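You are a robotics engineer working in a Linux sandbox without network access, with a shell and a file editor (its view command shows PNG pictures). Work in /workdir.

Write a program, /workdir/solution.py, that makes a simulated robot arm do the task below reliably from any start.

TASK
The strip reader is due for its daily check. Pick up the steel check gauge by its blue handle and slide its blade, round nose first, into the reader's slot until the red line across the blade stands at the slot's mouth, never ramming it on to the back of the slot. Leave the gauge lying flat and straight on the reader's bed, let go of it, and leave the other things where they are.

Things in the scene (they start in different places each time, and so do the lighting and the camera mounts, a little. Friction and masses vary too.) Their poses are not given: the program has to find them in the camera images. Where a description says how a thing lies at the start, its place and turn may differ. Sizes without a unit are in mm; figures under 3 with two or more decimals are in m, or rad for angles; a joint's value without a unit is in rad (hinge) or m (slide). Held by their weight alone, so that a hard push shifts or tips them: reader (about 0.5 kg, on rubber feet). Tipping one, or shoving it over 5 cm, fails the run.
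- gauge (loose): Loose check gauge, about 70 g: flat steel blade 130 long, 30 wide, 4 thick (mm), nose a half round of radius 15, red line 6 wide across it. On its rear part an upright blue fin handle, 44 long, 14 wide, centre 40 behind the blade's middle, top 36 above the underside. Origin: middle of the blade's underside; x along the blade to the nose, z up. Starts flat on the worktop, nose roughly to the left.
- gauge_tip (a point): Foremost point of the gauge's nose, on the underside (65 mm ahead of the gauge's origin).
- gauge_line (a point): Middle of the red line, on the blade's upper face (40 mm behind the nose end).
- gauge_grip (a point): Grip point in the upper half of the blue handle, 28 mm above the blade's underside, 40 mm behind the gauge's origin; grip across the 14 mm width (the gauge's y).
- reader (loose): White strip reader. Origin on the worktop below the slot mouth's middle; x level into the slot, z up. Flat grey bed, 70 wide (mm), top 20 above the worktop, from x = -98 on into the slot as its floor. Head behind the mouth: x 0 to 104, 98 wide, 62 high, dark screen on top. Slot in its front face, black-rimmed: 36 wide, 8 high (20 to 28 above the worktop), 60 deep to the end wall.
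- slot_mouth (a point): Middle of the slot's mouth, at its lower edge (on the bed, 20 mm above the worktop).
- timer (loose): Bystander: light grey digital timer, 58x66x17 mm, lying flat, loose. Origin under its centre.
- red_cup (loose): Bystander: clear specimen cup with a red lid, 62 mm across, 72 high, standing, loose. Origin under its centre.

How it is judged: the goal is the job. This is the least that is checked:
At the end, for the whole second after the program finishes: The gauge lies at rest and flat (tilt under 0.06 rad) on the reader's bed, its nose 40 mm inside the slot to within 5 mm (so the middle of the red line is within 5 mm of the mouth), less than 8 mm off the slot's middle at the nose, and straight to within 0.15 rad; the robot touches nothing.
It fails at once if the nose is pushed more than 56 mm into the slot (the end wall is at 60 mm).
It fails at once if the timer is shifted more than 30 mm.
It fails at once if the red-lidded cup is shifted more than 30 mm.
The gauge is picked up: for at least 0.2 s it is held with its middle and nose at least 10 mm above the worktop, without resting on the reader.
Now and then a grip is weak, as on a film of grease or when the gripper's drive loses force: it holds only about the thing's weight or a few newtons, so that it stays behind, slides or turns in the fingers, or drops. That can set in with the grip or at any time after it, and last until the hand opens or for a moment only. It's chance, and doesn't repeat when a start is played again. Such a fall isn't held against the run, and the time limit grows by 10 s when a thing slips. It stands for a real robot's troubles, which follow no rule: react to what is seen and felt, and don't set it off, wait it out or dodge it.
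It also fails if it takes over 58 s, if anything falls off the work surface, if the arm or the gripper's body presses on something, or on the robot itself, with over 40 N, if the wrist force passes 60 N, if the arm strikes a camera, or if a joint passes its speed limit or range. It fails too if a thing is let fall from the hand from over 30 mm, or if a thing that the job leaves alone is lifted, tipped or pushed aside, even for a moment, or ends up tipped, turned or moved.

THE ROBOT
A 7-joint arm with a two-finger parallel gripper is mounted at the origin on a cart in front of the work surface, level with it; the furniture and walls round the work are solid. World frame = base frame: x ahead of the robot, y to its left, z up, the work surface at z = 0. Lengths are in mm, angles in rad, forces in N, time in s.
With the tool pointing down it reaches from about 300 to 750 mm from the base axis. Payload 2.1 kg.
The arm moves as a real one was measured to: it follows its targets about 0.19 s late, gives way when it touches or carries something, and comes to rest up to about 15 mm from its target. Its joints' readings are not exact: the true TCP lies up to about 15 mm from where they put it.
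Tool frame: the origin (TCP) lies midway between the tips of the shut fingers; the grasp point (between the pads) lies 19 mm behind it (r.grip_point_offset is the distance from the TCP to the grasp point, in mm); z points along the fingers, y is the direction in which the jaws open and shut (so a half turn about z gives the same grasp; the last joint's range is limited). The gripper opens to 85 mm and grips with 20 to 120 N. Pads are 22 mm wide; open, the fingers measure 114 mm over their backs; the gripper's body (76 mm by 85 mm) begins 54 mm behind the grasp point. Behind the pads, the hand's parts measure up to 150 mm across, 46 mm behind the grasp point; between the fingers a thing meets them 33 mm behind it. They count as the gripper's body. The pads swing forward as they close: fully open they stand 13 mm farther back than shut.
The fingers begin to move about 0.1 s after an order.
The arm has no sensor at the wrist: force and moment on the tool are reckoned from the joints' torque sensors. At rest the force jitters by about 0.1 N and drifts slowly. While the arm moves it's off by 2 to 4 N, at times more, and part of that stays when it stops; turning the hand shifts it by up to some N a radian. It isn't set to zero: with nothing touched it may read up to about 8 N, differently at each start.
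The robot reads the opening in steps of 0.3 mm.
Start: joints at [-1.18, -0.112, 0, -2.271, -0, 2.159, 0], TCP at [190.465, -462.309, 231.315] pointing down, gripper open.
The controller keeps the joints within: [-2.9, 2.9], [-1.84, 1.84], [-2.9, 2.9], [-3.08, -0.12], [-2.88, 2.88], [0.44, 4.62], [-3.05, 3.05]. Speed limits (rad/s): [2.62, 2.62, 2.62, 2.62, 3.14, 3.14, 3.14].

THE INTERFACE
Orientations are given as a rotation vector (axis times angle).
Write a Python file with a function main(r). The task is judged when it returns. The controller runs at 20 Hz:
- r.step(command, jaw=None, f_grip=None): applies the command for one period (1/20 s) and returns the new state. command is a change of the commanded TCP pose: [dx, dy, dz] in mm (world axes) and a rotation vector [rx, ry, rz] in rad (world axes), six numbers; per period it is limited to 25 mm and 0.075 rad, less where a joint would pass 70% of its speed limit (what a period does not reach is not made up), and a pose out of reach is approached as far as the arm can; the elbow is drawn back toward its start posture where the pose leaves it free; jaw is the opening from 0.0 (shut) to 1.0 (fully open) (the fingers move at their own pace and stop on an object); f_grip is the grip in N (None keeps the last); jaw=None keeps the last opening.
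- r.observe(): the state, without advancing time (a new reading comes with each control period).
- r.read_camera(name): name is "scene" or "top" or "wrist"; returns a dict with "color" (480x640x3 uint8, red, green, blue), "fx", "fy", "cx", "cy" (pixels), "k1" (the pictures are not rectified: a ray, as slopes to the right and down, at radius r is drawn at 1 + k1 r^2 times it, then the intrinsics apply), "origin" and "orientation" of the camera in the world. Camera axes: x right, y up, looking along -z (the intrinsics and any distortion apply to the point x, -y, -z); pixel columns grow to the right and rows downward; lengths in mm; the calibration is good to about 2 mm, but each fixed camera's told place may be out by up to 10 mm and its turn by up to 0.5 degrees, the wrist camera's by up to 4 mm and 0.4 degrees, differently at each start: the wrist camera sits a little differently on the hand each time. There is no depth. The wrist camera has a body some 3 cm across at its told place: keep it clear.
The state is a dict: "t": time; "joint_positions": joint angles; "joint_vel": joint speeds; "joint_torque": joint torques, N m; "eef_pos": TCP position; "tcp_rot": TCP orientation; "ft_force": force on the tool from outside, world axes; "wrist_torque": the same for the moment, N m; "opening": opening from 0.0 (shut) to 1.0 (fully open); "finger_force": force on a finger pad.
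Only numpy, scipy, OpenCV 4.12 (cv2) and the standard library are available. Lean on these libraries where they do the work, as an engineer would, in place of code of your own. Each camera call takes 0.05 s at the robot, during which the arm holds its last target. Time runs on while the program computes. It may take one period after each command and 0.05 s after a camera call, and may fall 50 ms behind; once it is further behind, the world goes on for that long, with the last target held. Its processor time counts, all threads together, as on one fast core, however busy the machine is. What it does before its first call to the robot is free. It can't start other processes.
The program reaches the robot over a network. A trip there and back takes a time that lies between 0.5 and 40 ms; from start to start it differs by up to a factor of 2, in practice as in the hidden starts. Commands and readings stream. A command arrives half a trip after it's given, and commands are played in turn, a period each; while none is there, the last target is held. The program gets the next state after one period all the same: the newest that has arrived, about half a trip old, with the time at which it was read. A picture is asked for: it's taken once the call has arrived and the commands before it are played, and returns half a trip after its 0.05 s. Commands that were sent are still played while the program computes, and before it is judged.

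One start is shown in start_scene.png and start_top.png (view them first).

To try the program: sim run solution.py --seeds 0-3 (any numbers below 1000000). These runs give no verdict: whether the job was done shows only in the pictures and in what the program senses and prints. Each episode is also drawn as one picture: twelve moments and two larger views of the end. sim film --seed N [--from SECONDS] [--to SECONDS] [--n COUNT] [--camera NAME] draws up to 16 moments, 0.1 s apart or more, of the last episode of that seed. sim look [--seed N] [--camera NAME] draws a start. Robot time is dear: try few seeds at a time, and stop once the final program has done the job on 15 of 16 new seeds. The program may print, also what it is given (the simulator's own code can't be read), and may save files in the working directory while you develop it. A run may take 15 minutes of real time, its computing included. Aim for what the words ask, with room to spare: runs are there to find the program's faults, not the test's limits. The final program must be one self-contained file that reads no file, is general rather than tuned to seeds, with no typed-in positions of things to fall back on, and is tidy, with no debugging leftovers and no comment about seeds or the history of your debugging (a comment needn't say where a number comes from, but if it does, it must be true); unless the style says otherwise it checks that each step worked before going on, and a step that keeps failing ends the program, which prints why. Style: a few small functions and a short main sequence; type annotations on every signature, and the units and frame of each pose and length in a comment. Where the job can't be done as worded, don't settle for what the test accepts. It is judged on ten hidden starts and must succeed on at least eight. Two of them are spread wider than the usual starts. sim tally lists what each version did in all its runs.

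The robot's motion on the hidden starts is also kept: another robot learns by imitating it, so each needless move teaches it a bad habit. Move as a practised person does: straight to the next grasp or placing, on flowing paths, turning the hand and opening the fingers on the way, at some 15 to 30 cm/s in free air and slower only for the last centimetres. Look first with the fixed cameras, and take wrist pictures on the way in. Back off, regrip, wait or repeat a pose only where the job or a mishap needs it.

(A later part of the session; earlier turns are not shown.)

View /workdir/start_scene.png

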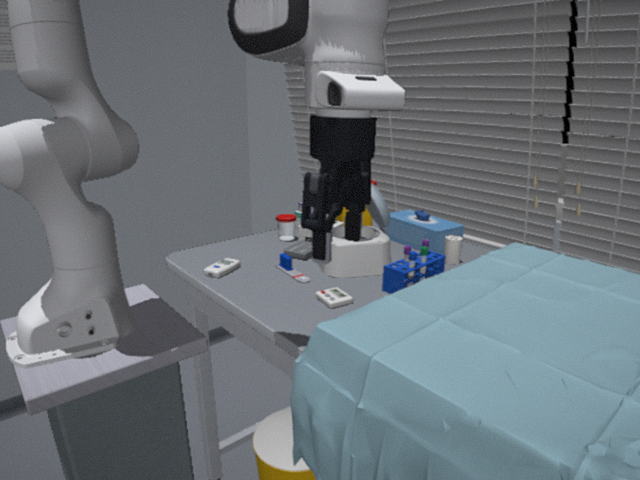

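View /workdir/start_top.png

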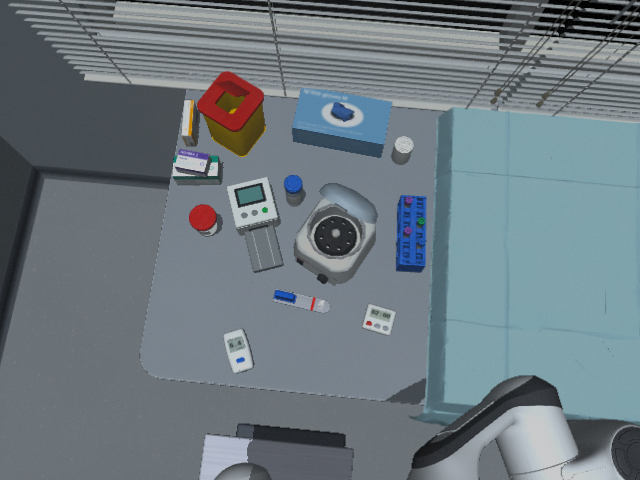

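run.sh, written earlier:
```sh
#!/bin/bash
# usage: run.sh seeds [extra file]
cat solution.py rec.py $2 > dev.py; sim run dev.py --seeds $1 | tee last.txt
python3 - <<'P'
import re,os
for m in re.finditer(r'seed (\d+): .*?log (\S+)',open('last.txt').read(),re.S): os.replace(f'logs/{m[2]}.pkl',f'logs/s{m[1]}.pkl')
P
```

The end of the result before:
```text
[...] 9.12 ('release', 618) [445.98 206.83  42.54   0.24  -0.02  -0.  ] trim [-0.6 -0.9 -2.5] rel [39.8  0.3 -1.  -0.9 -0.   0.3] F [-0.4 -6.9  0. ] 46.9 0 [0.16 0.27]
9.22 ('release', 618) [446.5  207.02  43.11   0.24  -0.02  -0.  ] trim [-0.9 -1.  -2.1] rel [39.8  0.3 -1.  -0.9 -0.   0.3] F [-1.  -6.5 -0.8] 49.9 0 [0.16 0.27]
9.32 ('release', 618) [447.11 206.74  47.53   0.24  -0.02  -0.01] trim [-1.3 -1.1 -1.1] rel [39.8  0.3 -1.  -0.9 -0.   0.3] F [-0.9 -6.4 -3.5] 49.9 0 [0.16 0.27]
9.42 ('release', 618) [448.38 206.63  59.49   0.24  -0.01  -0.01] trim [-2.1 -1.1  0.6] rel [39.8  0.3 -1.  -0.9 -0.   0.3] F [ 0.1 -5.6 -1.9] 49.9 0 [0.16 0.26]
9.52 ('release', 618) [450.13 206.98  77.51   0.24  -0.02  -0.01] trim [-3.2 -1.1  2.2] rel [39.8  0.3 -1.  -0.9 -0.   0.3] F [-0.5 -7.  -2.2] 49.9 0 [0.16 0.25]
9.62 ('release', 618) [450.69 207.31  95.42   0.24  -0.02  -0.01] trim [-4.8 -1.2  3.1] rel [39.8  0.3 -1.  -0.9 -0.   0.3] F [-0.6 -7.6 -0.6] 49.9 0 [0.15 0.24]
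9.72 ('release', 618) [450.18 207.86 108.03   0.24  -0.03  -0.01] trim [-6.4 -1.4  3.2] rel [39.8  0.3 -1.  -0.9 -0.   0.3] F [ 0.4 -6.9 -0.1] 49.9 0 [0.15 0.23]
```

```bash
cd /workdir && cat -n solution.py | sed -n 1,360p
```

```bash
cd /workdir && cat -n solution.py | sed -n 360,760p; cat ed.py run.sh rec.py ld.py summ.py show.py dbg.py
```

```text
     1	"""Pick up the check gauge and slide it into the strip reader up to its red line.
     2	
     3	The top camera gives rough poses; the wrist camera refines them on the way by fitting edge
     4	models. The hand grips with its camera behind the handle, which keeps the last joint mid-range at
     5	the reader. Gauge and reader are both placed by that camera, so its mounting error cancels.
     6	
     7	Lengths are in mm, angles in rad, forces in N, times in s. A Pose is a 4x4 matrix, in the world
     8	frame unless its comment names another.
     9	"""
    10	from dataclasses import dataclass
    11	from typing import Any, Callable
    12	
    13	import cv2
    14	import numpy as np
    15	from scipy.ndimage import gaussian_filter1d, maximum_filter1d
    16	from scipy.spatial.transform import Rotation
    17	
    18	Array = np.ndarray
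    19	Pose = np.ndarray
    20	inv = np.linalg.inv
    21	
    22	
    23	def pose(x: float = 0, y: float = 0, z: float = 0,
    24	         yaw: float = 0, pitch: float = 0, roll: float = 0) -> Pose:
    25	    """Pose from a shift (mm) and turns (rad) about z, then the new y, then the new x."""
    26	    out = np.eye(4)
    27	    out[:3, :3] = Rotation.from_euler("ZYX", [yaw, pitch, roll]).as_matrix()
    28	    out[:3, 3] = x, y, z
    29	    return out
    30	
    31	
    32	def coords(p: Pose) -> Array:
    33	    """The inverse of pose(): x, y, z (mm), yaw, pitch, roll (rad)."""
    34	    return np.r_[p[:3, 3], Rotation.from_matrix(p[:3, :3]).as_euler("ZYX")]
    35	
    36	
    37	def from_rotvec(origin: Array, rotvec: Array) -> Pose:
    38	    """Pose from an origin (mm) and a rotation vector (rad) in the same frame."""
    39	    out = np.eye(4)
    40	    out[:3, :3], out[:3, 3] = Rotation.from_rotvec(rotvec).as_matrix(), origin
    41	    return out
    42	
    43	
    44	def apply(p: Pose, points: Array) -> Array:
    45	    """Points (mm) given in p's frame, expressed in the frame that p is given in."""
    46	    return points @ p[:3, :3].T + p[:3, 3]
    47	
    48	
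    49	def raised(p: Pose, height: float) -> Pose:
    50	    """The pose, height mm higher in the world."""
    51	    return pose(z=height) @ p
    52	
    53	
    54	def pivoted(p: Pose, point: Array, pitch: float) -> Pose:
    55	    """The pose, tipped forward by pitch (rad) about a point (mm) given in its own frame."""
    56	    return p @ pose(*point, pitch=pitch) @ pose(*-point)
    57	
    58	
    59	def wrap(angle: float) -> float:
    60	    """The same angle (rad) between -pi and pi."""
    61	    return (angle + np.pi) % (2 * np.pi) - np.pi
    62	
    63	
    64	def box(x: tuple, y: tuple, z: tuple) -> Array:
    65	    """Corners of the box with the given ranges (mm, any frame)."""
    66	    return np.array(np.meshgrid(x, y, z), float).reshape(3, -1).T
    67	
    68	
    69	def edge(a: tuple, b: tuple, count: int, tint: tuple, stripe: bool = False) -> Array:
    70	    """Rows (point, tangent, tint, stripe) along an edge from a to b (mm, object frame).
    71	
    72	    Seen from above, the tint is stronger to the edge's left, or on it if it is a thin stripe.
    73	    """
    74	    along = np.subtract(b, a) / np.linalg.norm(np.subtract(b, a))
    75	    return np.array([[*p, *along, *tint, stripe] for p in np.linspace(a, b, count)])
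    76	
    77	
    78	def arc(centre: tuple, radius: float, angles: Array, tint: tuple) -> Array:
    79	    """Rows as from edge() round a level disc of the tint (mm and rad, object frame)."""
    80	    return np.array([[*np.add(centre, [radius * c, radius * s, 0]), -s, c, 0, *tint, False]
    81	                     for c, s in zip(np.cos(angles), np.sin(angles))])
    82	
    83	
    84	def sides(x: tuple, y: float, z: float, count: int, tint: tuple) -> Array:
    85	    """Rows as from edge() along both sides of a band of the tint, 2 y wide (mm, object frame)."""
    86	    return np.vstack([edge((x[0], -y, z), (x[1], -y, z), count, tint),
    87	                      edge((x[1], y, z), (x[0], y, z), count, tint)])
    88	
    89	
    90	# ---------------------------------------------------------------- the things and the hand
    91	
    92	RED, BLUE = (1, -.5, -.5), (-.5, -.5, 1)  # tints: weights on a pixel's red, green and blue
    93	LIGHT, DARK = (1 / 3,) * 3, (-1 / 3,) * 3
    94	
    95	# Gauge frame, mm. The edges are where they show in pictures, inside any bevel.
    96	NOSE, GRIP = np.array([65., 0, 0]), np.array([-40., 0, 32])
    97	BLADE, HANDLE = box((-65, 66), (-16, 16), (0, 4)), box((-61.5, -18), (-7, 7), (6, 36))
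    98	GAUGE_EDGES = np.vstack([
    99	    edge((28, -12, 4), (28, 12, 4), 10, RED), edge((22, 12, 4), (22, -12, 4), 10, RED),
   100	    sides((23.5, 26.5), 15.2, 4, 4, RED),  # the red line
   101	    edge((-65, 7.5, 4), (-65, -7.5, 4), 12, BLUE), sides((-63, -56), 8.9, 6, 5, BLUE),  # the handle
   102	    sides((-63, -56), 14.7, 4, 5, LIGHT), sides((-14, 18), 14.7, 4, 6, LIGHT),
   103	    sides((32, 50), 14.7, 4, 4, LIGHT),
   104	    arc((50, 0, 4), 14.5, np.linspace(-1.3, 1.3, 10), LIGHT)])  # the blade
   105	
   106	# Reader frame, mm.
   107	BED_TOP, HEAD_TOP = 20., 62.
   108	DEPTH, DOCK = 40., -18.  # x of the nose when the job is done, and as it comes down to the bed
   109	RIM, MID_BED = np.array([0, 0, 36.]), np.array([-45, 0, BED_TOP])  # above the slot; on the bed
   110	HEAD = box((-1, 104), (-49, 49), (BED_TOP + 8, HEAD_TOP))
   111	READER_EDGES = np.vstack([
   112	    *[edge((-92, y, 20), (-6, y, 20), 20, LIGHT, stripe=True) for y in (-16, 16)],  # guide lines
   113	    edge((-1, -22.7, 23), (-1, -22.7, 30), 6, DARK), edge((0, -21, 32.7), (0, 21, 32.7), 14, DARK),
   114	    edge((-1, 22.7, 30), (-1, 22.7, 23), 6, DARK),  # the slot's black rim
   115	    edge((0, 44, 54.1), (0, -44, 54.1), 20, LIGHT),  # ledge above it
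   116	    sides((6, 50), 48.7, 59, 10, LIGHT),  # the head's sides
   117	    edge((45.6, 30, 62.5), (45.6, -30, 62.5), 10, DARK),  # the screen's frame
   118	    *[arc((25.2, y, 62), 7, np.arange(0, 6.2, .63), DARK) for y in (-24, 0, 24)]])  # buttons
   119	
   120	FLIP = pose(roll=np.pi)  # the tool frame, pointing down, in a frame with z up
   121	MAX_TWIST = 3.  # rad of hand yaw, from straight away from the base, that the last joint allows
   122	HANDLE_WIDTH, JAW_TRAVEL, JAW_OPEN = 14., 85., 34.  # mm between the pads
   123	GRIP_FORCE = 60.  # N
   124	CARRY_HEIGHT = 100.  # mm from the worktop to the blade, above the clutter that the nose sweeps
   125	FAST, NEAR, SLIDE = 280., 170., 55.  # mm/s in free air, close to things, and in the slot
   126	
   127	# How far a guess may be out: x, y, z (mm), yaw, pitch, roll (rad), in the thing's own frame.
   128	ROUGH = np.array([15, 15, 8, .06, .012, .012])
   129	FALLEN = np.array([15, 15, 15, .08, .09, .045])
   130	KNOWN = np.array([3, 3, 2, .02, .004, .004])
   131	GRIPPED = np.array([2, 3, .3, .004, .002, .003])
   132	IN_HAND = np.array([3, .3, .3, .002, .002, .002])
   133	DROOPED = np.array([3, .3, 1, .002, .02, .002])
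   134	
   135	
   136	class Mishap(Exception):
   137	    """A step did not work, but the job can be taken up again."""
   138	
   139	
   140	class Failure(Exception):
   141	    """The job cannot go on."""
   142	
   143	
   144	# ---------------------------------------------------------------- seeing
   145	
   146	class Picture:
   147	    """One colour picture with its camera model."""
   148	
   149	    def __init__(self, shot: dict, correction: Pose = np.eye(4)) -> None:
   150	        self.color, self.k1 = shot["color"], shot["k1"]
   151	        self.focal = np.array([shot["fx"], shot["fy"]])  # px
   152	        self.centre = np.array([shot["cx"], shot["cy"]])  # px
   153	        told = from_rotvec(shot["origin"], shot["orientation"])
   154	        self.camera = correction @ told @ FLIP  # camera pose with x right, y down and z ahead
   155	        self.view = inv(self.camera)
   156	        self.clear = np.pad(np.ones(np.subtract(self.color.shape[:2], 6), np.uint8), 3)  # mask
   157	        self.hand = np.eye(4)  # TCP pose at the moment of a wrist picture
   158	
   159	    def project(self, frame: Pose, points: Array) -> Array:
   160	        """Pixels of points (mm) given in frame."""
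   161	        p = apply(self.view @ frame, points)
   162	        slope = p[..., :2] / np.maximum(p[..., 2:], 1)
   163	        squared = np.minimum((slope ** 2).sum(-1, keepdims=True), 2)
   164	        return self.centre + self.focal * slope * (1 + self.k1 * squared)
   165	
   166	    def sample(self, pixels: Array) -> Array:
   167	        """Colours at a two-dimensional array of pixels."""
   168	        return cv2.remap(self.color, pixels.astype(np.float32), None, cv2.INTER_LINEAR,
   169	                         borderMode=cv2.BORDER_REPLICATE).astype(np.float32)
   170	
   171	    def mask_hand(self) -> None:
   172	        """Take the black hand, which reaches in from the bottom, out of the clear area."""
   173	        dark = cv2.inRange(cv2.blur(self.color, (3, 3)), (0, 0, 0), (37, 37, 37))
   174	        _, labels = cv2.connectedComponents(dark)
   175	        hand = labels == np.bincount(labels[-1])[1:].argmax() + 1
   176	        self.clear[cv2.dilate(hand.astype(np.uint8), np.ones((9, 9), np.uint8)) > 0] = 0
   177	
   178	    def shows(self, frame: Pose, point: Array) -> bool:
   179	        """Whether a point (mm) given in frame falls in the clear area."""
   180	        pixel = self.project(frame, point).astype(np.float32).reshape(1, 1, 2)
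   181	        return bool(cv2.remap(self.clear, pixel, None, cv2.INTER_NEAREST)[0, 0])
   182	
   183	    def spots(self, channel: int, z: float) -> Array:
   184	        """World x, y (mm) of the small patches of one pure colour, if they lie at height z."""
   185	        c = cv2.split(self.color)
   186	        lead = cv2.subtract(c[channel], cv2.max(c[channel - 1], c[channel - 2]))
   187	        mask = (lead > c[channel] // 5 + 4).astype(np.uint8)
   188	        _, _, stats, centres = cv2.connectedComponentsWithStats(mask)
   189	        found = []
   190	        for pixel in centres[1:][(stats[1:, 4] >= 6) & (stats[1:, 4] <= 1200)]:
   191	            slope = cv2.undistortPoints((pixel - self.centre) / self.focal, np.eye(3),
   192	                                        np.array([self.k1, 0, 0, 0])).ravel()
   193	            ray, eye = self.camera[:3, :3] @ np.r_[slope, 1], self.camera[:3, 3]
   194	            found.append((eye + ray * (z - eye[2]) / ray[2])[:2])
   195	        return np.array([p for p in found if 200 < np.hypot(*p) < 850])
   196	
   197	
   198	def match(picture: Picture, spots: Array, anchor: tuple, points: Array, tints: Array,
   199	          pattern: Array) -> Pose | None:
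   200	    """Pose on the worktop at which a pattern of tints shows best, or None if it shows nowhere.
   201	
   202	    The anchor (x, y) and the pattern's points are in mm, object frame; the anchor is tried on
   203	    each of the spots (mm, world).
   204	    """
   205	    want = (pattern - pattern.mean(0)).ravel()
   206	    local = points - [*anchor, 0]
   207	
   208	    def best(spot: Array, yaws: Array) -> tuple:
   209	        turned = local @ Rotation.from_euler("z", -yaws).as_matrix()
   210	        rgb = picture.sample(picture.project(pose(*spot), turned))
   211	        seen = np.clip(np.log(rgb + 20) @ tints.T, 0, None)
   212	        seen = (seen - seen.mean(1, keepdims=True)).reshape(len(yaws), -1)
   213	        score = seen @ want / (np.linalg.norm(seen, axis=1) * np.linalg.norm(want) + 1e-9)
   214	        return score.max(), yaws[score.argmax()], *spot
   215	
   216	    if not len(spots):
   217	        return None
   218	    _, yaw, x, y = max(best(spot, np.arange(0, 6.28, .14)) for spot in spots)
   219	    score, yaw, x, y = best(np.array([x, y]), yaw + np.arange(-.14, .14, .01))
   220	    return pose(x, y, 0, yaw) @ pose(-anchor[0], -anchor[1]) if score > .6 else None
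   221	
   222	
   223	def find_gauge(top: Picture) -> Pose | None:
   224	    """Rough pose of the gauge, from its red line and blue handle."""
   225	    x, y = np.mgrid[-73:45:3., -18:19:3.].reshape(2, -1)  # mm, gauge frame
   226	    line, handle = (abs(x - 25) < 3) & (abs(y) < 15), (abs(x + 40) < 24) & (abs(y) < 9)
   227	    return match(top, top.spots(0, 4), (25, 0), np.c_[x, y, np.where(x < -5, 22, 4)],
   228	                 np.array([RED, BLUE]), np.c_[line, handle].astype(float))
   229	
   230	
   231	def find_reader(top: Picture) -> Pose | None:
   232	    """Rough pose of the reader, from the screen and buttons on its head."""
   233	    x, y = np.mgrid[9:100:4., -44:45:4.].reshape(2, -1)  # mm, reader frame
   234	    shade = np.ones_like(x)
   235	    shade[(abs(x - 68) < 23) & (abs(y) < 33)] = 0
   236	    shade[(abs(x - 68) < 18) & (abs(y) < 28)] = .6
   237	    shade[np.hypot(x - 25, (y + 12) % 24 - 12) + (abs(y) > 36) * 24 < 7] = .6
   238	    return match(top, top.spots(1, HEAD_TOP), (25, -24), np.c_[x, y, np.full_like(x, HEAD_TOP)],
   239	                 np.array([LIGHT]), shade[:, None])
   240	
   241	
   242	def trace(picture: Picture, edges: Array, guess: Pose, blockers: list, reach: int) -> tuple:
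   243	    """Look for the edges up to reach px from where the guess puts them.
   244	
   245	    Blockers are the corners (mm, world) of boxes that may hide edges. Returns the points found
   246	    (mm, object frame), their pixels and image normals, and how many should have been in view.
   247	    """
   248	    at = picture.project(guess, edges[:, :3])
   249	    along = picture.project(guess, edges[:, :3] + edges[:, 3:6]) - at
   250	    normal = np.c_[-along[:, 1], along[:, 0]] / (np.linalg.norm(along, axis=1)[:, None] + 1e-9)
   251	    clear = picture.clear.copy()
   252	    for corners in blockers:
   253	        hull = cv2.convexHull(picture.project(np.eye(4), corners).round().astype(np.int32))
   254	        cv2.fillConvexPoly(clear, hull, 0)
   255	
   256	    steps = np.arange(-reach - 8, reach + 8.1, .5)  # px along each normal
   257	    pixels = (at[:, None] + steps[:, None] * normal[:, None]).astype(np.float32)
   258	    free = cv2.remap(clear, pixels, None, cv2.INTER_NEAREST)
   259	    rgb = picture.sample(pixels)
   260	    tint = np.einsum("nsc,nc->ns", rgb, edges[:, 6:9])
   261	    fall = -5 * gaussian_filter1d(tint, 2, order=1) / (rgb.mean((1, 2))[:, None] + 10)
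   262	    ridge = np.sqrt(np.roll(fall, -3, 1).clip(0) * np.roll(-fall, 3, 1).clip(0))
   263	    contrast = np.where(edges[:, 9:] > 0, ridge, fall)
   264	
   265	    # All edges vote on a common shift in the picture; each then takes its peak near that.
   266	    middle, rows = len(steps) // 2, np.arange(len(at))
   267	    shifts = 2 * np.indices([reach // 2 * 2 + 1] * 2).reshape(2, -1).T - reach // 2 * 2
   268	    shifts = shifts[np.hypot(*shifts.T) <= reach]
   269	    index = middle + np.rint(2 * shifts @ normal.T).astype(int)
   270	    support = np.where(free, maximum_filter1d(contrast.clip(0, .3), 7), .1)
   271	    index = index[(support[rows, index].sum(1) - .02 * np.hypot(*shifts.T)).argmax()]
   272	    near = abs(np.arange(len(steps)) - index[:, None]) <= min(4 + reach // 2, 10)
   273	    peak = np.where(near, contrast, -np.inf).argmax(1)
   274	    before, top, after = (contrast[rows, peak + k] for k in (-1, 0, 1))
   275	    offset = steps[peak] + .25 * (before - after) / np.minimum(before - 2 * top + after, -1e-9)
   276	    inner = index - 3 * edges[:, 9].astype(int)
   277	    in_view = (free[rows, inner] & free[rows, index + 3]) > 0
   278	    ok = in_view & (top > .06) & (top >= np.maximum(before, after))
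   279	    return edges[ok, :3], (at + offset[:, None] * normal)[ok], normal[ok], in_view.sum()
   280	
   281	
   282	def fit(picture: Picture, edges: Array, guess: Pose, spread: Array, blockers: list,
   283	        reach: int) -> Pose | None:
   284	    """Pose near the guess that puts the edges where they show, or None if too few of them do."""
   285	    probes = [pose(*row) for row in np.diag(spread * .01)]
   286	    change, found = np.zeros(6), guess  # change is in units of spread
   287	    for window, scale in ((reach, 2.), (reach // 6, 1.), (0, .6)):  # px
   288	        points, pixels, normal, in_view = trace(picture, edges, found, blockers, window)
   289	        if len(points) < 16:
   290	            return None
   291	        miss, *moved = [((picture.project(found @ p, points) - pixels) * normal).sum(1)
   292	                        for p in [np.eye(4), *probes]]
   293	        slope, step = (np.array(moved) - miss).T / .01, np.zeros(6)
   294	        for relax in (8, 3, 1, 1):  # least squares, giving less and less weight to outliers
   295	            weighted = slope.T / (1 + ((miss + slope @ step) / (scale * relax)) ** 2)
   296	            step = -np.linalg.solve(weighted @ slope + np.eye(6), weighted @ miss + change)
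   297	        change += step
   298	        found = guess @ pose(*change * spread)
   299	    agree = (abs(miss + slope @ step) < 1).sum()
   300	    return found if agree >= max(16, .45 * in_view) else None
   301	
   302	
   303	# ---------------------------------------------------------------- moving
   304	
   305	def sag(hand: Pose) -> Pose:
   306	    """Correction from the hand's pose as read to its true pose: the arm droops about its elbow."""
   307	    outward = pose(yaw=np.arctan2(hand[1, 3], hand[0, 3]))
   308	    elbow = np.array([100., 0, 620])  # mm, in the arm's plane
   309	    return pivoted(outward, elbow, .02) @ inv(outward)
   310	
   311	
   312	class Arm:
   313	    """Leads the hand along smooth paths and trims out the arm's tracking error.
   314	
   315	    Six-vectors are the coords() of the TCP pose as read, times FLIP (mm and rad, world).
   316	    """
   317	    PERIOD = .05  # s
   318	    TRIM_LIMIT = np.array([20, 20, 20, .06, .06, .06])
   319	
   320	    def __init__(self, r: Any) -> None:
   321	        self.r, self.state = r, r.observe()
   322	        self.home = self.hand
   323	        self.mount = Picture(r.read_camera("wrist")).view @ self.reading  # TCP, camera frame
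   324	        self.sent = coords(self.reading @ FLIP)  # what the controller has been told
   325	        self.jaw, self.grip = JAW_OPEN, GRIP_FORCE  # mm, N
   326	        self.felt = self.state["ft_force"]  # smoothed force on the tool, N, world
   327	        self.looked, self.skipped = 0., False  # time of the last picture; taken since the last step
   328	        self.halt()
   329	
   330	    def halt(self) -> None:
   331	        """Drop the planned path and stop pressing: go on from where the hand is."""
   332	        self.path = coords(self.reading @ FLIP)  # where the planned path is now
   333	        self.path[3] = self.sent[3] + wrap(self.path[3] - self.sent[3])
   334	        self.asked = self.drive = self.expected = self.path  # the path through the arm's lag
   335	        self.velocity = self.swing = self.left = self.trim = self.error = np.zeros(6)
   336	
   337	    @property
   338	    def reading(self) -> Pose:
   339	        """TCP pose as read."""
   340	        return from_rotvec(self.state["eef_pos"], self.state["tcp_rot"])
   341	
   342	    @property
   343	    def hand(self) -> Pose:
   344	        """TCP pose."""
   345	        return sag(self.reading) @ self.reading
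   346	
   347	    @property
   348	    def time(self) -> float:
   349	        """Time of the last state, s."""
   350	        return self.state["t"]
   351	
   352	    @property
   353	    def gap(self) -> float:
   354	        """Distance between the pads, mm."""
   355	        return self.state["opening"] * JAW_TRAVEL
   356	
   357	    @property
   358	    def holding(self) -> bool:
   359	        """Whether the pads stand about as far apart as the handle is wide."""
   360	        return abs(self.gap - HANDLE_WIDTH) < 4
```

```text
   360	        return abs(self.gap - HANDLE_WIDTH) < 4
   361	
   362	    @property
   363	    def to_go(self) -> float:
   364	        """Level distance (mm) still to be covered by the planned path of TCP or nose."""
   365	        return max(np.hypot(*self.left[:2]), abs(self.left[3]) * (NOSE - GRIP)[0])
   366	
   367	    def look(self, name: str = "wrist") -> Picture:
   368	        """Take a picture."""
   369	        shot = self.r.read_camera(name)
   370	        picture = Picture(shot)
   371	        if name == "wrist":
   372	            picture = Picture(shot, sag(picture.camera @ self.mount))
   373	            picture.hand = picture.camera @ self.mount
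   374	            picture.mask_hand()
   375	        self.looked, self.skipped = self.time, True
   376	        return picture
   377	
   378	    def reachable_yaw(self, target: Array) -> float:
   379	        """The target's yaw, unwrapped and clipped to the last joint's range.
   380	
   381	        At the end of that range the hand keeps to the side that it has begun to turn to.
   382	        """
   383	        outward = np.arctan2(target[1], target[0])
   384	        twist, begun = wrap(target[3] - outward), self.path[3] - outward
   385	        if abs(twist) > MAX_TWIST - .1 and abs(begun) > 1 and twist * begun < 0:
   386	            twist += 2 * np.pi * np.sign(begun)
   387	        return outward + np.clip(twist, -MAX_TWIST, MAX_TWIST)
   388	
   389	    def advance(self, target: Array, speed: float) -> None:
   390	        """Move the path one period towards the target, at up to speed mm/s."""
   391	        left = target - self.path
   392	        limit = np.array([speed, speed, speed, 1.25, .5, .5])  # per s
   393	        brake = np.array([480, 480, 480, 3, 2, 2])  # per s^2
   394	        size = abs(left) + 1e-9
   395	        size[:2] = np.hypot(*size[:2])
   396	        rate = np.minimum(np.minimum(limit, np.sqrt(2 * brake * size)) / size, 6)  # per s
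   397	        rate[[0, 1, 3]] = rate[[0, 1, 3]].min()  # travel and turn end together
   398	        most = 1.6 * brake * self.PERIOD
   399	        self.velocity = self.velocity + np.clip(left * rate - self.velocity, -most, most)
   400	        self.path = self.path + self.velocity * self.PERIOD
   401	        self.left = target - self.path
   402	
   403	    def predict(self) -> None:
   404	        """Run the model of the arm's response, a lag and a damped swing, for one period."""
   405	        self.swing = .68 * self.swing + .16 * (self.drive - self.expected)
   406	        self.expected = self.expected + self.swing
   407	        self.drive = self.drive + .3 * (self.asked - self.drive)
   408	
   409	    def toward(self, goal: Pose, speed: float) -> None:
   410	        """Move the TCP towards the goal for one period, at up to speed mm/s."""
   411	        target = coords(inv(sag(goal)) @ goal @ FLIP)
   412	        target[3] = self.reachable_yaw(target)
   413	        error = self.expected - coords(self.reading @ FLIP)
   414	        error[3] = wrap(error[3])
   415	        self.trim = np.clip(self.trim + .12 * error, -self.TRIM_LIMIT, self.TRIM_LIMIT)
   416	        damping = .35 * error + .8 * (error - self.error)
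   417	        extra = self.trim + np.clip(damping, -self.TRIM_LIMIT / 4, self.TRIM_LIMIT / 4)
   418	        if self.skipped:  # make up the period in which the arm held its target for a picture
   419	            self.advance(target, speed)
   420	            self.predict()
   421	        self.advance(target, speed)
   422	
   423	        step = self.path + extra - self.sent
   424	        step[:3] /= max(1, np.linalg.norm(step[:3]) / 24)
   425	        step[3:] /= max(1, np.linalg.norm(step[3:]) / .073)
   426	        turn = pose(*self.sent + step)[:3, :3] @ pose(*self.sent)[:3, :3].T
   427	        self.sent = self.sent + step
   428	        self.asked, self.error, self.skipped = self.sent - extra, error, False
   429	        self.predict()
   430	        self.state = self.r.step(np.r_[step[:3], Rotation.from_matrix(turn).as_rotvec()],
   431	                                 jaw=self.jaw / JAW_TRAVEL, f_grip=self.grip)
   432	        self.felt = self.felt + .4 * (self.state["ft_force"] - self.felt)
   433	
   434	    def move(self, goal: Callable[[], Pose], speed: float, done: Callable[[], bool],
   435	             watch: Callable[[], None] | None = None, every: float = .3,
   436	             guard: float = 25., timeout: float = 7.) -> None:
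   437	        """Follow a goal until done, calling watch for a picture every so many seconds.
   438	
   439	        It is a mishap if the force on the tool changes by guard N or the time runs out.
   440	        """
   441	        start, unloaded = self.time, self.felt
   442	        while True:
   443	            self.toward(goal(), speed)
   444	            if done():
   445	                return
   446	            if np.linalg.norm(self.felt - unloaded) > guard:
   447	                raise Mishap("the hand met something")
   448	            if self.time > start + timeout:
   449	                raise Mishap("a move did not reach its goal")
   450	            if watch and self.time >= self.looked + every:
   451	                watch()
   452	
   453	
   454	# ---------------------------------------------------------------- the job
   455	
   456	@dataclass
   457	class Job:
   458	    """What is known so far, kept up to date from wrist pictures."""
   459	    arm: Arm
   460	    grasp: Pose  # the intended TCP pose, gauge frame
   461	    gauge: Pose  # where the gauge last lay
   462	    reader: Pose
   463	    doubt: Array  # how far the gauge's pose may be out until the wrist camera has seen it
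   464	    held: Pose | None = None  # the gauge in the tool frame, while it is gripped
   465	    gauge_seen: bool = False
   466	    seen_from: Pose | None = None  # TCP pose when the wrist camera last saw the reader
   467	
   468	    def nose(self) -> Array:
   469	        """coords() of the gauge's nose in the reader frame, z counted from the bed."""
   470	        gauge = self.gauge if self.held is None else self.arm.hand @ self.held
   471	        return coords(inv(self.reader @ pose(z=BED_TOP)) @ gauge @ pose(*NOSE))
   472	
   473	    def on_bed(self) -> bool:
   474	        """Whether the gauge is down on the bed and points into the slot."""
   475	        x, y, z, yaw, pitch, _ = self.nose()
   476	        return -25 < x < 60 and abs(y) < 8 and abs(z) < 6 and abs(yaw) < .25 and abs(pitch) < .1
   477	
   478	    def place(self, x: float, y: float, height: float) -> Pose:
   479	        """Pose of the gauge with its nose at x, y (mm, reader frame), height mm above the bed."""
   480	        return self.reader @ pose(x - NOSE[0], y, BED_TOP + height)
   481	
   482	    def hand_for(self, x: float, y: float, height: float) -> Pose:
   483	        """TCP pose that holds the gauge at place(x, y, height), nose a trifle down."""
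   484	        return pivoted(self.place(x, y, height), NOSE, .008) @ inv(self.held)
   485	
   486	    def fit_gauge(self, picture: Picture, guess: Pose, spread: Array, reach: int) -> Pose | None:
   487	        blockers = [apply(guess, HANDLE)]
   488	        if guess[2, 3] < self.reader[2, 3] + HEAD_TOP:
   489	            blockers.append(apply(self.reader, HEAD))
   490	        return fit(picture, GAUGE_EDGES, guess, spread, blockers, reach)
   491	
   492	    def see_reader(self, picture: Picture, gauge: Pose) -> None:
   493	        """Refine the reader's pose, which is the less sure the further the hand has moved."""
   494	        doubt = 1.
   495	        if self.seen_from is not None:
   496	            moved = coords(inv(self.seen_from) @ picture.hand)
   497	            doubt = min(.1 + np.linalg.norm(moved * [1, 1, 1, 100, 100, 100]) / 250, 1)
   498	        found = fit(picture, READER_EDGES, self.reader, ROUGH * doubt,
   499	                    [apply(gauge, BLADE), apply(gauge, HANDLE)], int(40 * doubt))
   500	        if found is not None:
   501	            self.reader, self.seen_from = found, picture.hand
   502	
   503	    def watch_gauge(self) -> None:
   504	        """Refine the pose of the gauge where it lies."""
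   505	        spread, reach = (self.doubt / 3, 12) if self.gauge_seen else (self.doubt, 50)
   506	        found = self.fit_gauge(self.arm.look(), self.gauge, spread, reach)
   507	        if found is None:
   508	            return
   509	        if self.doubt is ROUGH:  # the top camera is out by much the same at the reader
   510	            self.reader = pose(*(found - self.gauge)[:3, 3]) @ self.reader
   511	        self.gauge, self.gauge_seen = found, True
   512	
   513	    def watch_load(self) -> None:
   514	        """Check how the gauge sits in the fingers, and look for the reader once it is close."""
   515	        if not self.arm.holding:
   516	            raise Mishap("the gauge fell from the fingers")
   517	        picture = self.arm.look()
   518	        guess = picture.hand @ self.held
   519	        found = self.fit_gauge(picture, guess, IN_HAND, 12)
   520	        if found is None or abs((inv(guess) @ found)[0, 3]) > 1.2:
   521	            raise Mishap("the gauge slipped in the fingers")
   522	        needed = RIM if self.seen_from is None else MID_BED
   523	        if abs(self.nose()[3]) < 1 and picture.shows(self.reader, needed):
   524	            self.see_reader(picture, guess)
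   525	
   526	
   527	def survey(r: Any) -> Job:
   528	    """Find gauge and reader with the top camera."""
   529	    arm = Arm(r)
   530	    grasp = pose(*GRIP) @ FLIP @ pose(z=r.grip_point_offset)
   531	    for _ in range(3):
   532	        top = arm.look("top")
   533	        gauge, reader = find_gauge(top), find_reader(top)
   534	        if gauge is not None and reader is not None:
   535	            return Job(arm, grasp, gauge, reader, ROUGH)
   536	    raise Failure(f"the top camera does not show the {'gauge' if gauge is None else 'reader'}")
   537	
   538	
   539	def pick(job: Job) -> None:
   540	    """Swing over the handle, come down on it and grip."""
   541	    arm, job.arm.jaw = job.arm, JAW_OPEN
   542	
   543	    def miss() -> Array:
   544	        """From the TCP to where it grips (mm, world)."""
   545	        return (job.gauge @ job.grasp - arm.hand)[:3, 3]
   546	
   547	    def funnel() -> Pose:
   548	        """The grasp, raised for as long as the fingers might miss the handle."""
   549	        height = np.clip(5 * (max(np.hypot(*miss()[:2]), arm.to_go) - 5), 0, 40)
   550	        return raised(job.gauge @ job.grasp, height if job.gauge_seen else 90)
   551	
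   552	    arm.move(lambda: raised(job.gauge @ job.grasp, np.clip(.7 * arm.to_go + 60, 100, 200)), FAST,
   553	             lambda: arm.to_go < 40)
   554	    arm.move(funnel, NEAR, lambda: np.linalg.norm(miss()) < 3, job.watch_gauge, .25,
   555	             guard=12, timeout=4)
   556	    arm.jaw, start = 0., arm.time
   557	    arm.move(lambda: job.gauge @ job.grasp, SLIDE,
   558	             lambda: arm.state["finger_force"] > 15 or arm.time > start + .7)
   559	    if not arm.holding:
   560	        raise Mishap("the fingers missed the handle")
   561	    picture = arm.look()
   562	    x, _, z, _, pitch, _ = coords(job.grasp @ inv(picture.hand) @ job.gauge)
   563	    squared = picture.hand @ inv(job.grasp) @ pose(x, 0, z, pitch=pitch)  # by the closing pads
   564	    found = job.fit_gauge(picture, squared, GRIPPED, 20)
   565	    if found is None:
   566	        raise Mishap("the gauge does not show in the fingers")
   567	    job.gauge, job.held = found, inv(picture.hand) @ found
   568	
   569	
   570	def carry(job: Job) -> None:
   571	    """Lift the gauge and bring it down over the bed, its nose in front of the slot.
   572	
   573	    The path bends in from the side, where the wrist camera sees the slot past the fingers.
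   574	    """
   575	    arm, lifted = job.arm, raised(job.arm.hand, CARRY_HEIGHT - job.gauge[2, 3])
   576	    high, side = CARRY_HEIGHT - BED_TOP, np.sign((inv(job.reader) @ arm.hand)[1, 3])
   577	
   578	    def beside_slot() -> Pose:
   579	        return job.hand_for(60, 75 * side, high)
   580	
   581	    def sighted() -> bool:
   582	        """Whether the reader was seen with the hand turned much as it will be at the slot."""
   583	        return job.seen_from is not None and abs(coords(inv(job.reader) @ job.seen_from)[3]) < .35
   584	
   585	    arm.move(lambda: lifted, FAST, lambda: arm.left[2] < 40, job.watch_load)
   586	    arm.move(beside_slot, FAST, lambda: arm.to_go < 120, job.watch_load, .5)
   587	    arm.move(beside_slot, FAST, sighted, job.watch_load, .15, timeout=3)
   588	    arm.move(lambda: job.hand_for(DOCK, 0, high), FAST, lambda: arm.to_go < 25, job.watch_load)
   589	    arm.move(lambda: job.hand_for(DOCK, 0, 3), NEAR, lambda: job.nose()[2] < 20, job.watch_load,
   590	             guard=12, timeout=3)
   591	
   592	
   593	def insert(job: Job) -> None:
   594	    """Slide the blade along the bed into the slot, up to the red line."""
   595	    arm, unloaded = job.arm, job.arm.felt[2]
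   596	
   597	    def sliding(x: float) -> Pose:
   598	        """Aim a little into the bed, and give way as it presses back."""
   599	        return job.hand_for(x, 0, -2 + .5 * max(arm.felt[2] - unloaded, 0))
   600	
   601	    def lined_up() -> bool:
   602	        x, y, z = job.nose()[:3]
   603	        return x > 3 or (x > -15 and abs(y) < 2.5 and z < 2)
   604	
   605	    waiting = max(job.nose()[0], -5)
   606	    arm.move(lambda: sliding(waiting), SLIDE, lined_up, job.watch_load, guard=14, timeout=3)
   607	    arm.move(lambda: sliding(DEPTH), SLIDE, lambda: abs(job.nose()[0] - DEPTH) < .8,
   608	             job.watch_load, guard=14, timeout=4)
   609	
   610	
   611	def release(job: Job) -> None:
   612	    """Open the fingers and lift the hand clear."""
   613	    arm, here = job.arm, job.arm.hand
   614	    if job.held is not None:
   615	        job.gauge, job.held = here @ job.held, None
   616	    arm.jaw, arm.grip = JAW_OPEN + 16, GRIP_FORCE
   617	    arm.move(lambda: here, SLIDE, lambda: arm.gap > HANDLE_WIDTH + 8)
   618	    arm.move(lambda: raised(here, 70), NEAR, lambda: arm.hand[2, 3] > here[2, 3] + 60)
   619	
   620	
   621	def confirm(job: Job) -> None:
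   622	    """Check in one picture that the gauge lies flat and straight with its line at the mouth."""
   623	    picture = job.arm.look()
   624	    found = job.fit_gauge(picture, job.gauge, KNOWN, 20)
   625	    if found is None:
   626	        raise Mishap("the gauge does not show where it was left")
   627	    job.gauge = found
   628	    job.see_reader(picture, found)
   629	    x, y, z, yaw = job.nose()[:4]
   630	    report = f"the nose is {x:.1f} mm in, {y:.1f} mm off the middle and turned {yaw:.3f} rad"
   631	    if not (job.on_bed() and abs(x - DEPTH) < 3 and abs(y) < 5 and abs(yaw) < .08):
   632	        raise Mishap(report)
   633	    print("Done:", report)
   634	
   635	
   636	def lay_down(job: Job) -> None:
   637	    """Put a gauge that has slipped on the bed or back where it lay, whichever is nearer.
   638	
   639	    If its nose hangs down, that lands first, and the hand swings down about it with a light grip.
   640	    """
   641	    arm, now = job.arm, job.arm.hand @ job.held
   642	    places = [job.gauge] + ([] if job.seen_from is None else [job.place(-12, 0, 0)])
   643	    place = min(places, key=lambda p: np.linalg.norm((p - now)[:2, 3]))
   644	
   645	    def hand_at(droop: float, height: float) -> Pose:
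   646	        """TCP pose that holds the drooping (rad) gauge with its nose height mm above its place."""
   647	        shift = apply(pivoted(place, NOSE, droop), GRIP) - apply(place, GRIP)
   648	        return raised(pose(*shift) @ place @ inv(job.held), height)
   649	
   650	    if np.linalg.norm((place - now)[:2, 3]) > 40:
   651	        over = hand_at(0, CARRY_HEIGHT + 65 - place[2, 3])
   652	        clear = raised(arm.hand, over[2, 3] - arm.hand[2, 3])
   653	        arm.move(lambda: clear, FAST, lambda: arm.left[2] < 40)
   654	        arm.move(lambda: over, FAST, lambda: arm.to_go < 10 or not arm.holding)
   655	    picture, arm.grip = arm.look(), 20.
   656	    hanging = [droop for droop in np.arange(0, 1.1, .1) if job.fit_gauge(
   657	        picture, pivoted(picture.hand @ job.held, GRIP, droop), DROOPED, 8) is not None]
   658	    for droop in np.linspace(np.median(hanging or [.7]), 0, 6):
   659	        if arm.holding:
   660	            arm.move(lambda: hand_at(droop, 0), NEAR / 2, lambda: np.linalg.norm(arm.left[:3]) < 8)
   661	    if arm.holding:
   662	        arm.move(lambda: hand_at(0, 0), SLIDE, lambda: arm.hand[2, 3] < hand_at(0, 2)[2, 3],
   663	                 guard=12, timeout=2)
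   664	
   665	
   666	def relocate(job: Job) -> None:
   667	    """Find the gauge again, drawing the arm aside only for as long as no camera shows it."""
   668	    arm = job.arm
   669	    picture = arm.look()
   670	    reader = find_reader(picture)
   671	    if reader is not None:
   672	        job.reader, job.seen_from = reader, None
   673	        job.see_reader(picture, job.gauge)
   674	    found = job.fit_gauge(picture, job.gauge, FALLEN, 50)
   675	
   676	    def search() -> None:
   677	        nonlocal found
   678	        for name in ("wrist", "top"):
   679	            found = find_gauge(arm.look(name)) if found is None else found
   680	
   681	    aside, start = arm.hand, arm.time
   682	    aside[:3, 3] = arm.home[:3, 3]
   683	    search()
   684	    while found is None:
   685	        if arm.time > start + 6:
   686	            raise Failure("no camera shows the gauge lying upright")
   687	        arm.toward(aside, FAST)
   688	        if arm.time > arm.looked + .5:
   689	            search()
   690	    job.gauge, job.doubt, job.gauge_seen = found, FALLEN, False
   691	
   692	
   693	def recover(job: Job) -> None:
   694	    """After a mishap, get the gauge lying free with its pose known and the open hand above it."""
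   695	    job.arm.halt()
   696	    if job.held is not None and job.arm.holding:
   697	        if not (job.on_bed() and job.nose()[0] > -10):
   698	            try:
   699	                lay_down(job)
   700	            except Mishap as mishap:
   701	                print("While laying the gauge down,", mishap)
   702	                job.arm.halt()
   703	    release(job)
   704	    relocate(job)
   705	
   706	
   707	def main(r: Any) -> None:
   708	    try:
   709	        job = survey(r)
   710	        for attempt in range(4):
   711	            try:
   712	                if attempt:
   713	                    recover(job)
   714	                pick(job)
   715	                if not job.on_bed():
   716	                    carry(job)
   717	                insert(job)
   718	                release(job)
   719	                confirm(job)
   720	                return
   721	            except Mishap as mishap:
   722	                print(f"Attempt {attempt + 1}: {mishap}")
   723	        job.arm.halt()
   724	        raise Failure("every attempt went wrong")
   725	    except Failure as failure:
   726	        print("Stopped:", failure)
s=open('solution.py').read()
def rep(a,b):
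    global s
    assert s.count(a)==1,a
    s=s.replace(a,b)
def between(a,b,new):
    global s
    i=s.index(a);j=s.index(b,i) if b else len(s)
    s=s[:i]+new+s[j:]
def save(): open('solution.py','w').write(s)
#!/bin/bash
# usage: run.sh seeds [extra file]
cat solution.py rec.py $2 > dev.py; sim run dev.py --seeds $1 | tee last.txt
python3 - <<'P'
import re,os
for m in re.finditer(r'seed (\d+): .*?log (\S+)',open('last.txt').read(),re.S): os.replace(f'logs/{m[2]}.pkl',f'logs/s{m[1]}.pkl')
P

# ======== development recorder
import pickle as _pk, time as _tm, traceback as _tb
_main=main;_LOG=dict(steps=[],fits=[],pics=[]);_fit=fit;_J=[None]
def fit(picture,edges,guess,spread,blockers,reach,*a):
    t=_tm.process_time();out=_fit(picture,edges,guess,spread,blockers,reach,*a)
    _LOG['fits'].append(dict(pic=len(_LOG['pics'])-1,kind='g' if edges is GAUGE_EDGES else 'r',guess=guess,spread=spread,blockers=blockers,reach=reach,out=out,cpu=_tm.process_time()-t))
    return out
_survey=survey
def survey(r):
    _J[0]=_survey(r);return _J[0]
class _W:
    def __init__(s,r): s.r=r;s.grip_point_offset=r.grip_point_offset
    def observe(s): return s.r.observe()
    def read_camera(s,n):
        c=s.r.read_camera(n);_LOG['pics'].append((n,s.r.observe(),c));return c
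    def step(s,c,jaw=None,f_grip=None):
        import sys
        f=sys._getframe(1);names=[]
        while f and len(names)<5: names.append((f.f_code.co_name,f.f_lineno));f=f.f_back
        ph=[n for n in names if n[0] not in('toward','move')][0]
        j=_J[0]
        c,jaw,f_grip=_inject(s,ph,j,c,jaw,f_grip)
        st=s.r.step(c,jaw=jaw,f_grip=f_grip)
        _LOG['steps'].append(dict(c=c,s=st,ph=ph,path=j.arm.path.copy(),trim=j.arm.trim.copy(),rel=j.nose(),held=j.held));return st
def _inject(s,ph,j,c,jaw,f): return c,jaw,f
def main(r):
    try: _main(_W(r))
    except Exception: print(_tb.format_exc()[-600:])
    key='%.0f_%.0f'%tuple(_LOG['pics'][1][2]['origin'][:2]*10);print('log',key)
    _LOG['pics']=[(n,s,dict(c,color=cv2.imencode('.png' if len(_LOG['pics'])<70 else '.jpg',c['color'])[1])) for n,s,c in _LOG['pics']]
    _pk.dump(_LOG,open(f'logs/{key}.pkl','wb'))
import pickle,cv2
def load(sd):
    L=pickle.load(open(f'logs/s{sd}.pkl','rb'))
    for n,s,c in L['pics']: c['color']=cv2.imdecode(c['color'],1)
    return L
def pic(L,i):
    from solution import Picture,sag,from_rotvec
    mount=Picture(L['pics'][0][2]).view@from_rotvec(L['pics'][0][1]['eef_pos'],L['pics'][0][1]['tcp_rot'])
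    n,s,c=L['pics'][i];p=Picture(c)
    if n=='wrist': p=Picture(c,sag(p.camera@mount));p.hand=p.camera@mount;p.mask_hand()
    return p
import sys
from ld import load
from solution import *
np.set_printoptions(precision=1,suppress=True,linewidth=220)
I=[]
for sd in sys.argv[1:]:
    L=load(sd);S=L['steps'];ph=[];last=None
    for e in S:
        if e['ph']!=last: ph.append('%s@%.1f'%(e['ph'][0][:2],e['s']['t']));last=e['ph']
    F=L['fits'];ins=np.array([e['rel'] for e in S if e['ph'][0]=='insert' and e['rel'][0]>-2]).reshape(-1,6)
    q=np.array([e['s']['joint_positions'] for e in S])
    print(sd,' '.join(ph),'end %.1f'%S[-1]['s']['t'])
    print('    fails',[(f['pic'],f['kind']) for f in F if f['out'] is None][:12],'q3 %.2f q7 %.2f q5 %.2f'%tuple(abs(q[:,[2,6,4]]).max(0)),'slot y,z,yaw,pitch',(ins[:,1:5].min(0)*[1,1,100,100],ins[:,1:5].max(0)*[1,1,100,100]) if len(ins) else '')
    f=[f for f in F if f['out'] is not None][-2:];n,s,c=L['pics'][-1];im=c['color'][...,::-1].copy()
    im=cv2.resize(im[180:440,220:480],None,fx=2,fy=2,interpolation=cv2.INTER_CUBIC);cv2.putText(im,sd,(3,25),0,.8,(0,0,255),2);I.append(im)
I+=[0*I[0]]*(-len(I)%4)
cv2.imwrite('m2.png',np.vstack([np.hstack(I[k:k+4]) for k in range(0,len(I),4)]))
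import sys
from ld import load,pic
from solution import *
np.set_printoptions(precision=2,suppress=True,linewidth=220)
L=load(sys.argv[1]);k=int(sys.argv[2]) if len(sys.argv)>2 else 3
def c6(p):
    c=coords(p);c[3:]*=100;return c
for e in L['steps'][::k] if k else []:
    s=e['s'];h=coords(from_rotvec(s['eef_pos'],s['tcp_rot'])@FLIP);rel=e['rel'].copy();rel[3:]*=100
    print('%.2f'%s['t'],e['ph'],h,'trim',e['trim'][:3].round(1),'rel',rel.round(1),'F',s['ft_force'].round(1),'%.1f %.0f'%(s['opening']*85,s['finger_force']),s['joint_positions'][[2,6]])
for f in L['fits']:
    n,s,c=L['pics'][f['pic']];p=Picture(c)
    print(f['pic'],'%.2f'%s['t'],f['kind'],f['reach'],None if f['out'] is None else (c6(f['out']),c6(inv(f['guess'])@f['out'])),'%.3f'%f['cpu'])
I=[]
for i,(n,s,c) in enumerate(L['pics']):
    if n!='wrist':continue
    im=c['color'][...,::-1].copy();p=pic(L,i)
    for f in L['fits']:
        if f['pic']==i:
            T=f['guess'] if f['out'] is None else f['out']
            for u in p.project(T,(GAUGE_EDGES if f['kind']=='g' else READER_EDGES)[:,:3]): cv2.circle(im,tuple(int(v) for v in u.round()),1,(0,0,255) if f['out'] is None else (0,200,0) if f['kind']=='g' else (0,220,255),-1)
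    im=im[60:460,200:640].copy();cv2.putText(im,'%d %.1f'%(i,s['t']),(3,15),0,.5,(0,255,255));I.append(im)
I=I[-30:]
I+=[0*I[0]]*(-len(I)%5)
cv2.imwrite('m.png',np.vstack([np.hstack(I[k:k+5]) for k in range(0,len(I),5)]))
import sys
from ld import load,pic
from solution import *
L=load(sys.argv[1]);kind=sys.argv[2];I=[]
for i in map(int,sys.argv[3:]):
    f=[f for f in L['fits'] if f['pic']==i and f['kind']==kind][0];c=L['pics'][i][2];p=pic(L,i)
    E=GAUGE_EDGES if kind=='g' else READER_EDGES
    o=fit(p,E,f['guess'],f['spread'],f['blockers'],f['reach']);T=f['guess'] if o is None else o
    pts,pix,n,k=trace(p,E,T,f['blockers'],0 if o is not None else f['reach'])
    im=cv2.resize(c['color'][140:440,250:570,::-1],None,fx=2,fy=2,interpolation=cv2.INTER_CUBIC)
    for u in p.project(T,E[:,:3]): cv2.circle(im,tuple(int(v) for v in (u-[250,140])*2+1),1,(0,0,255),-1)
    for u in pix: cv2.circle(im,tuple(int(v) for v in (u-[250,140])*2+1),3,(0,255,0),1)
    cv2.putText(im,f'{i} {o is not None} {len(pts)}/{k}',(3,590),0,.7,(0,255,255));I.append(im)
I+=[0*I[0]]*(-len(I)%3)
cv2.imwrite('m.png',np.vstack([np.hstack(I[k:k+3]) for k in range(0,len(I),3)]))
```

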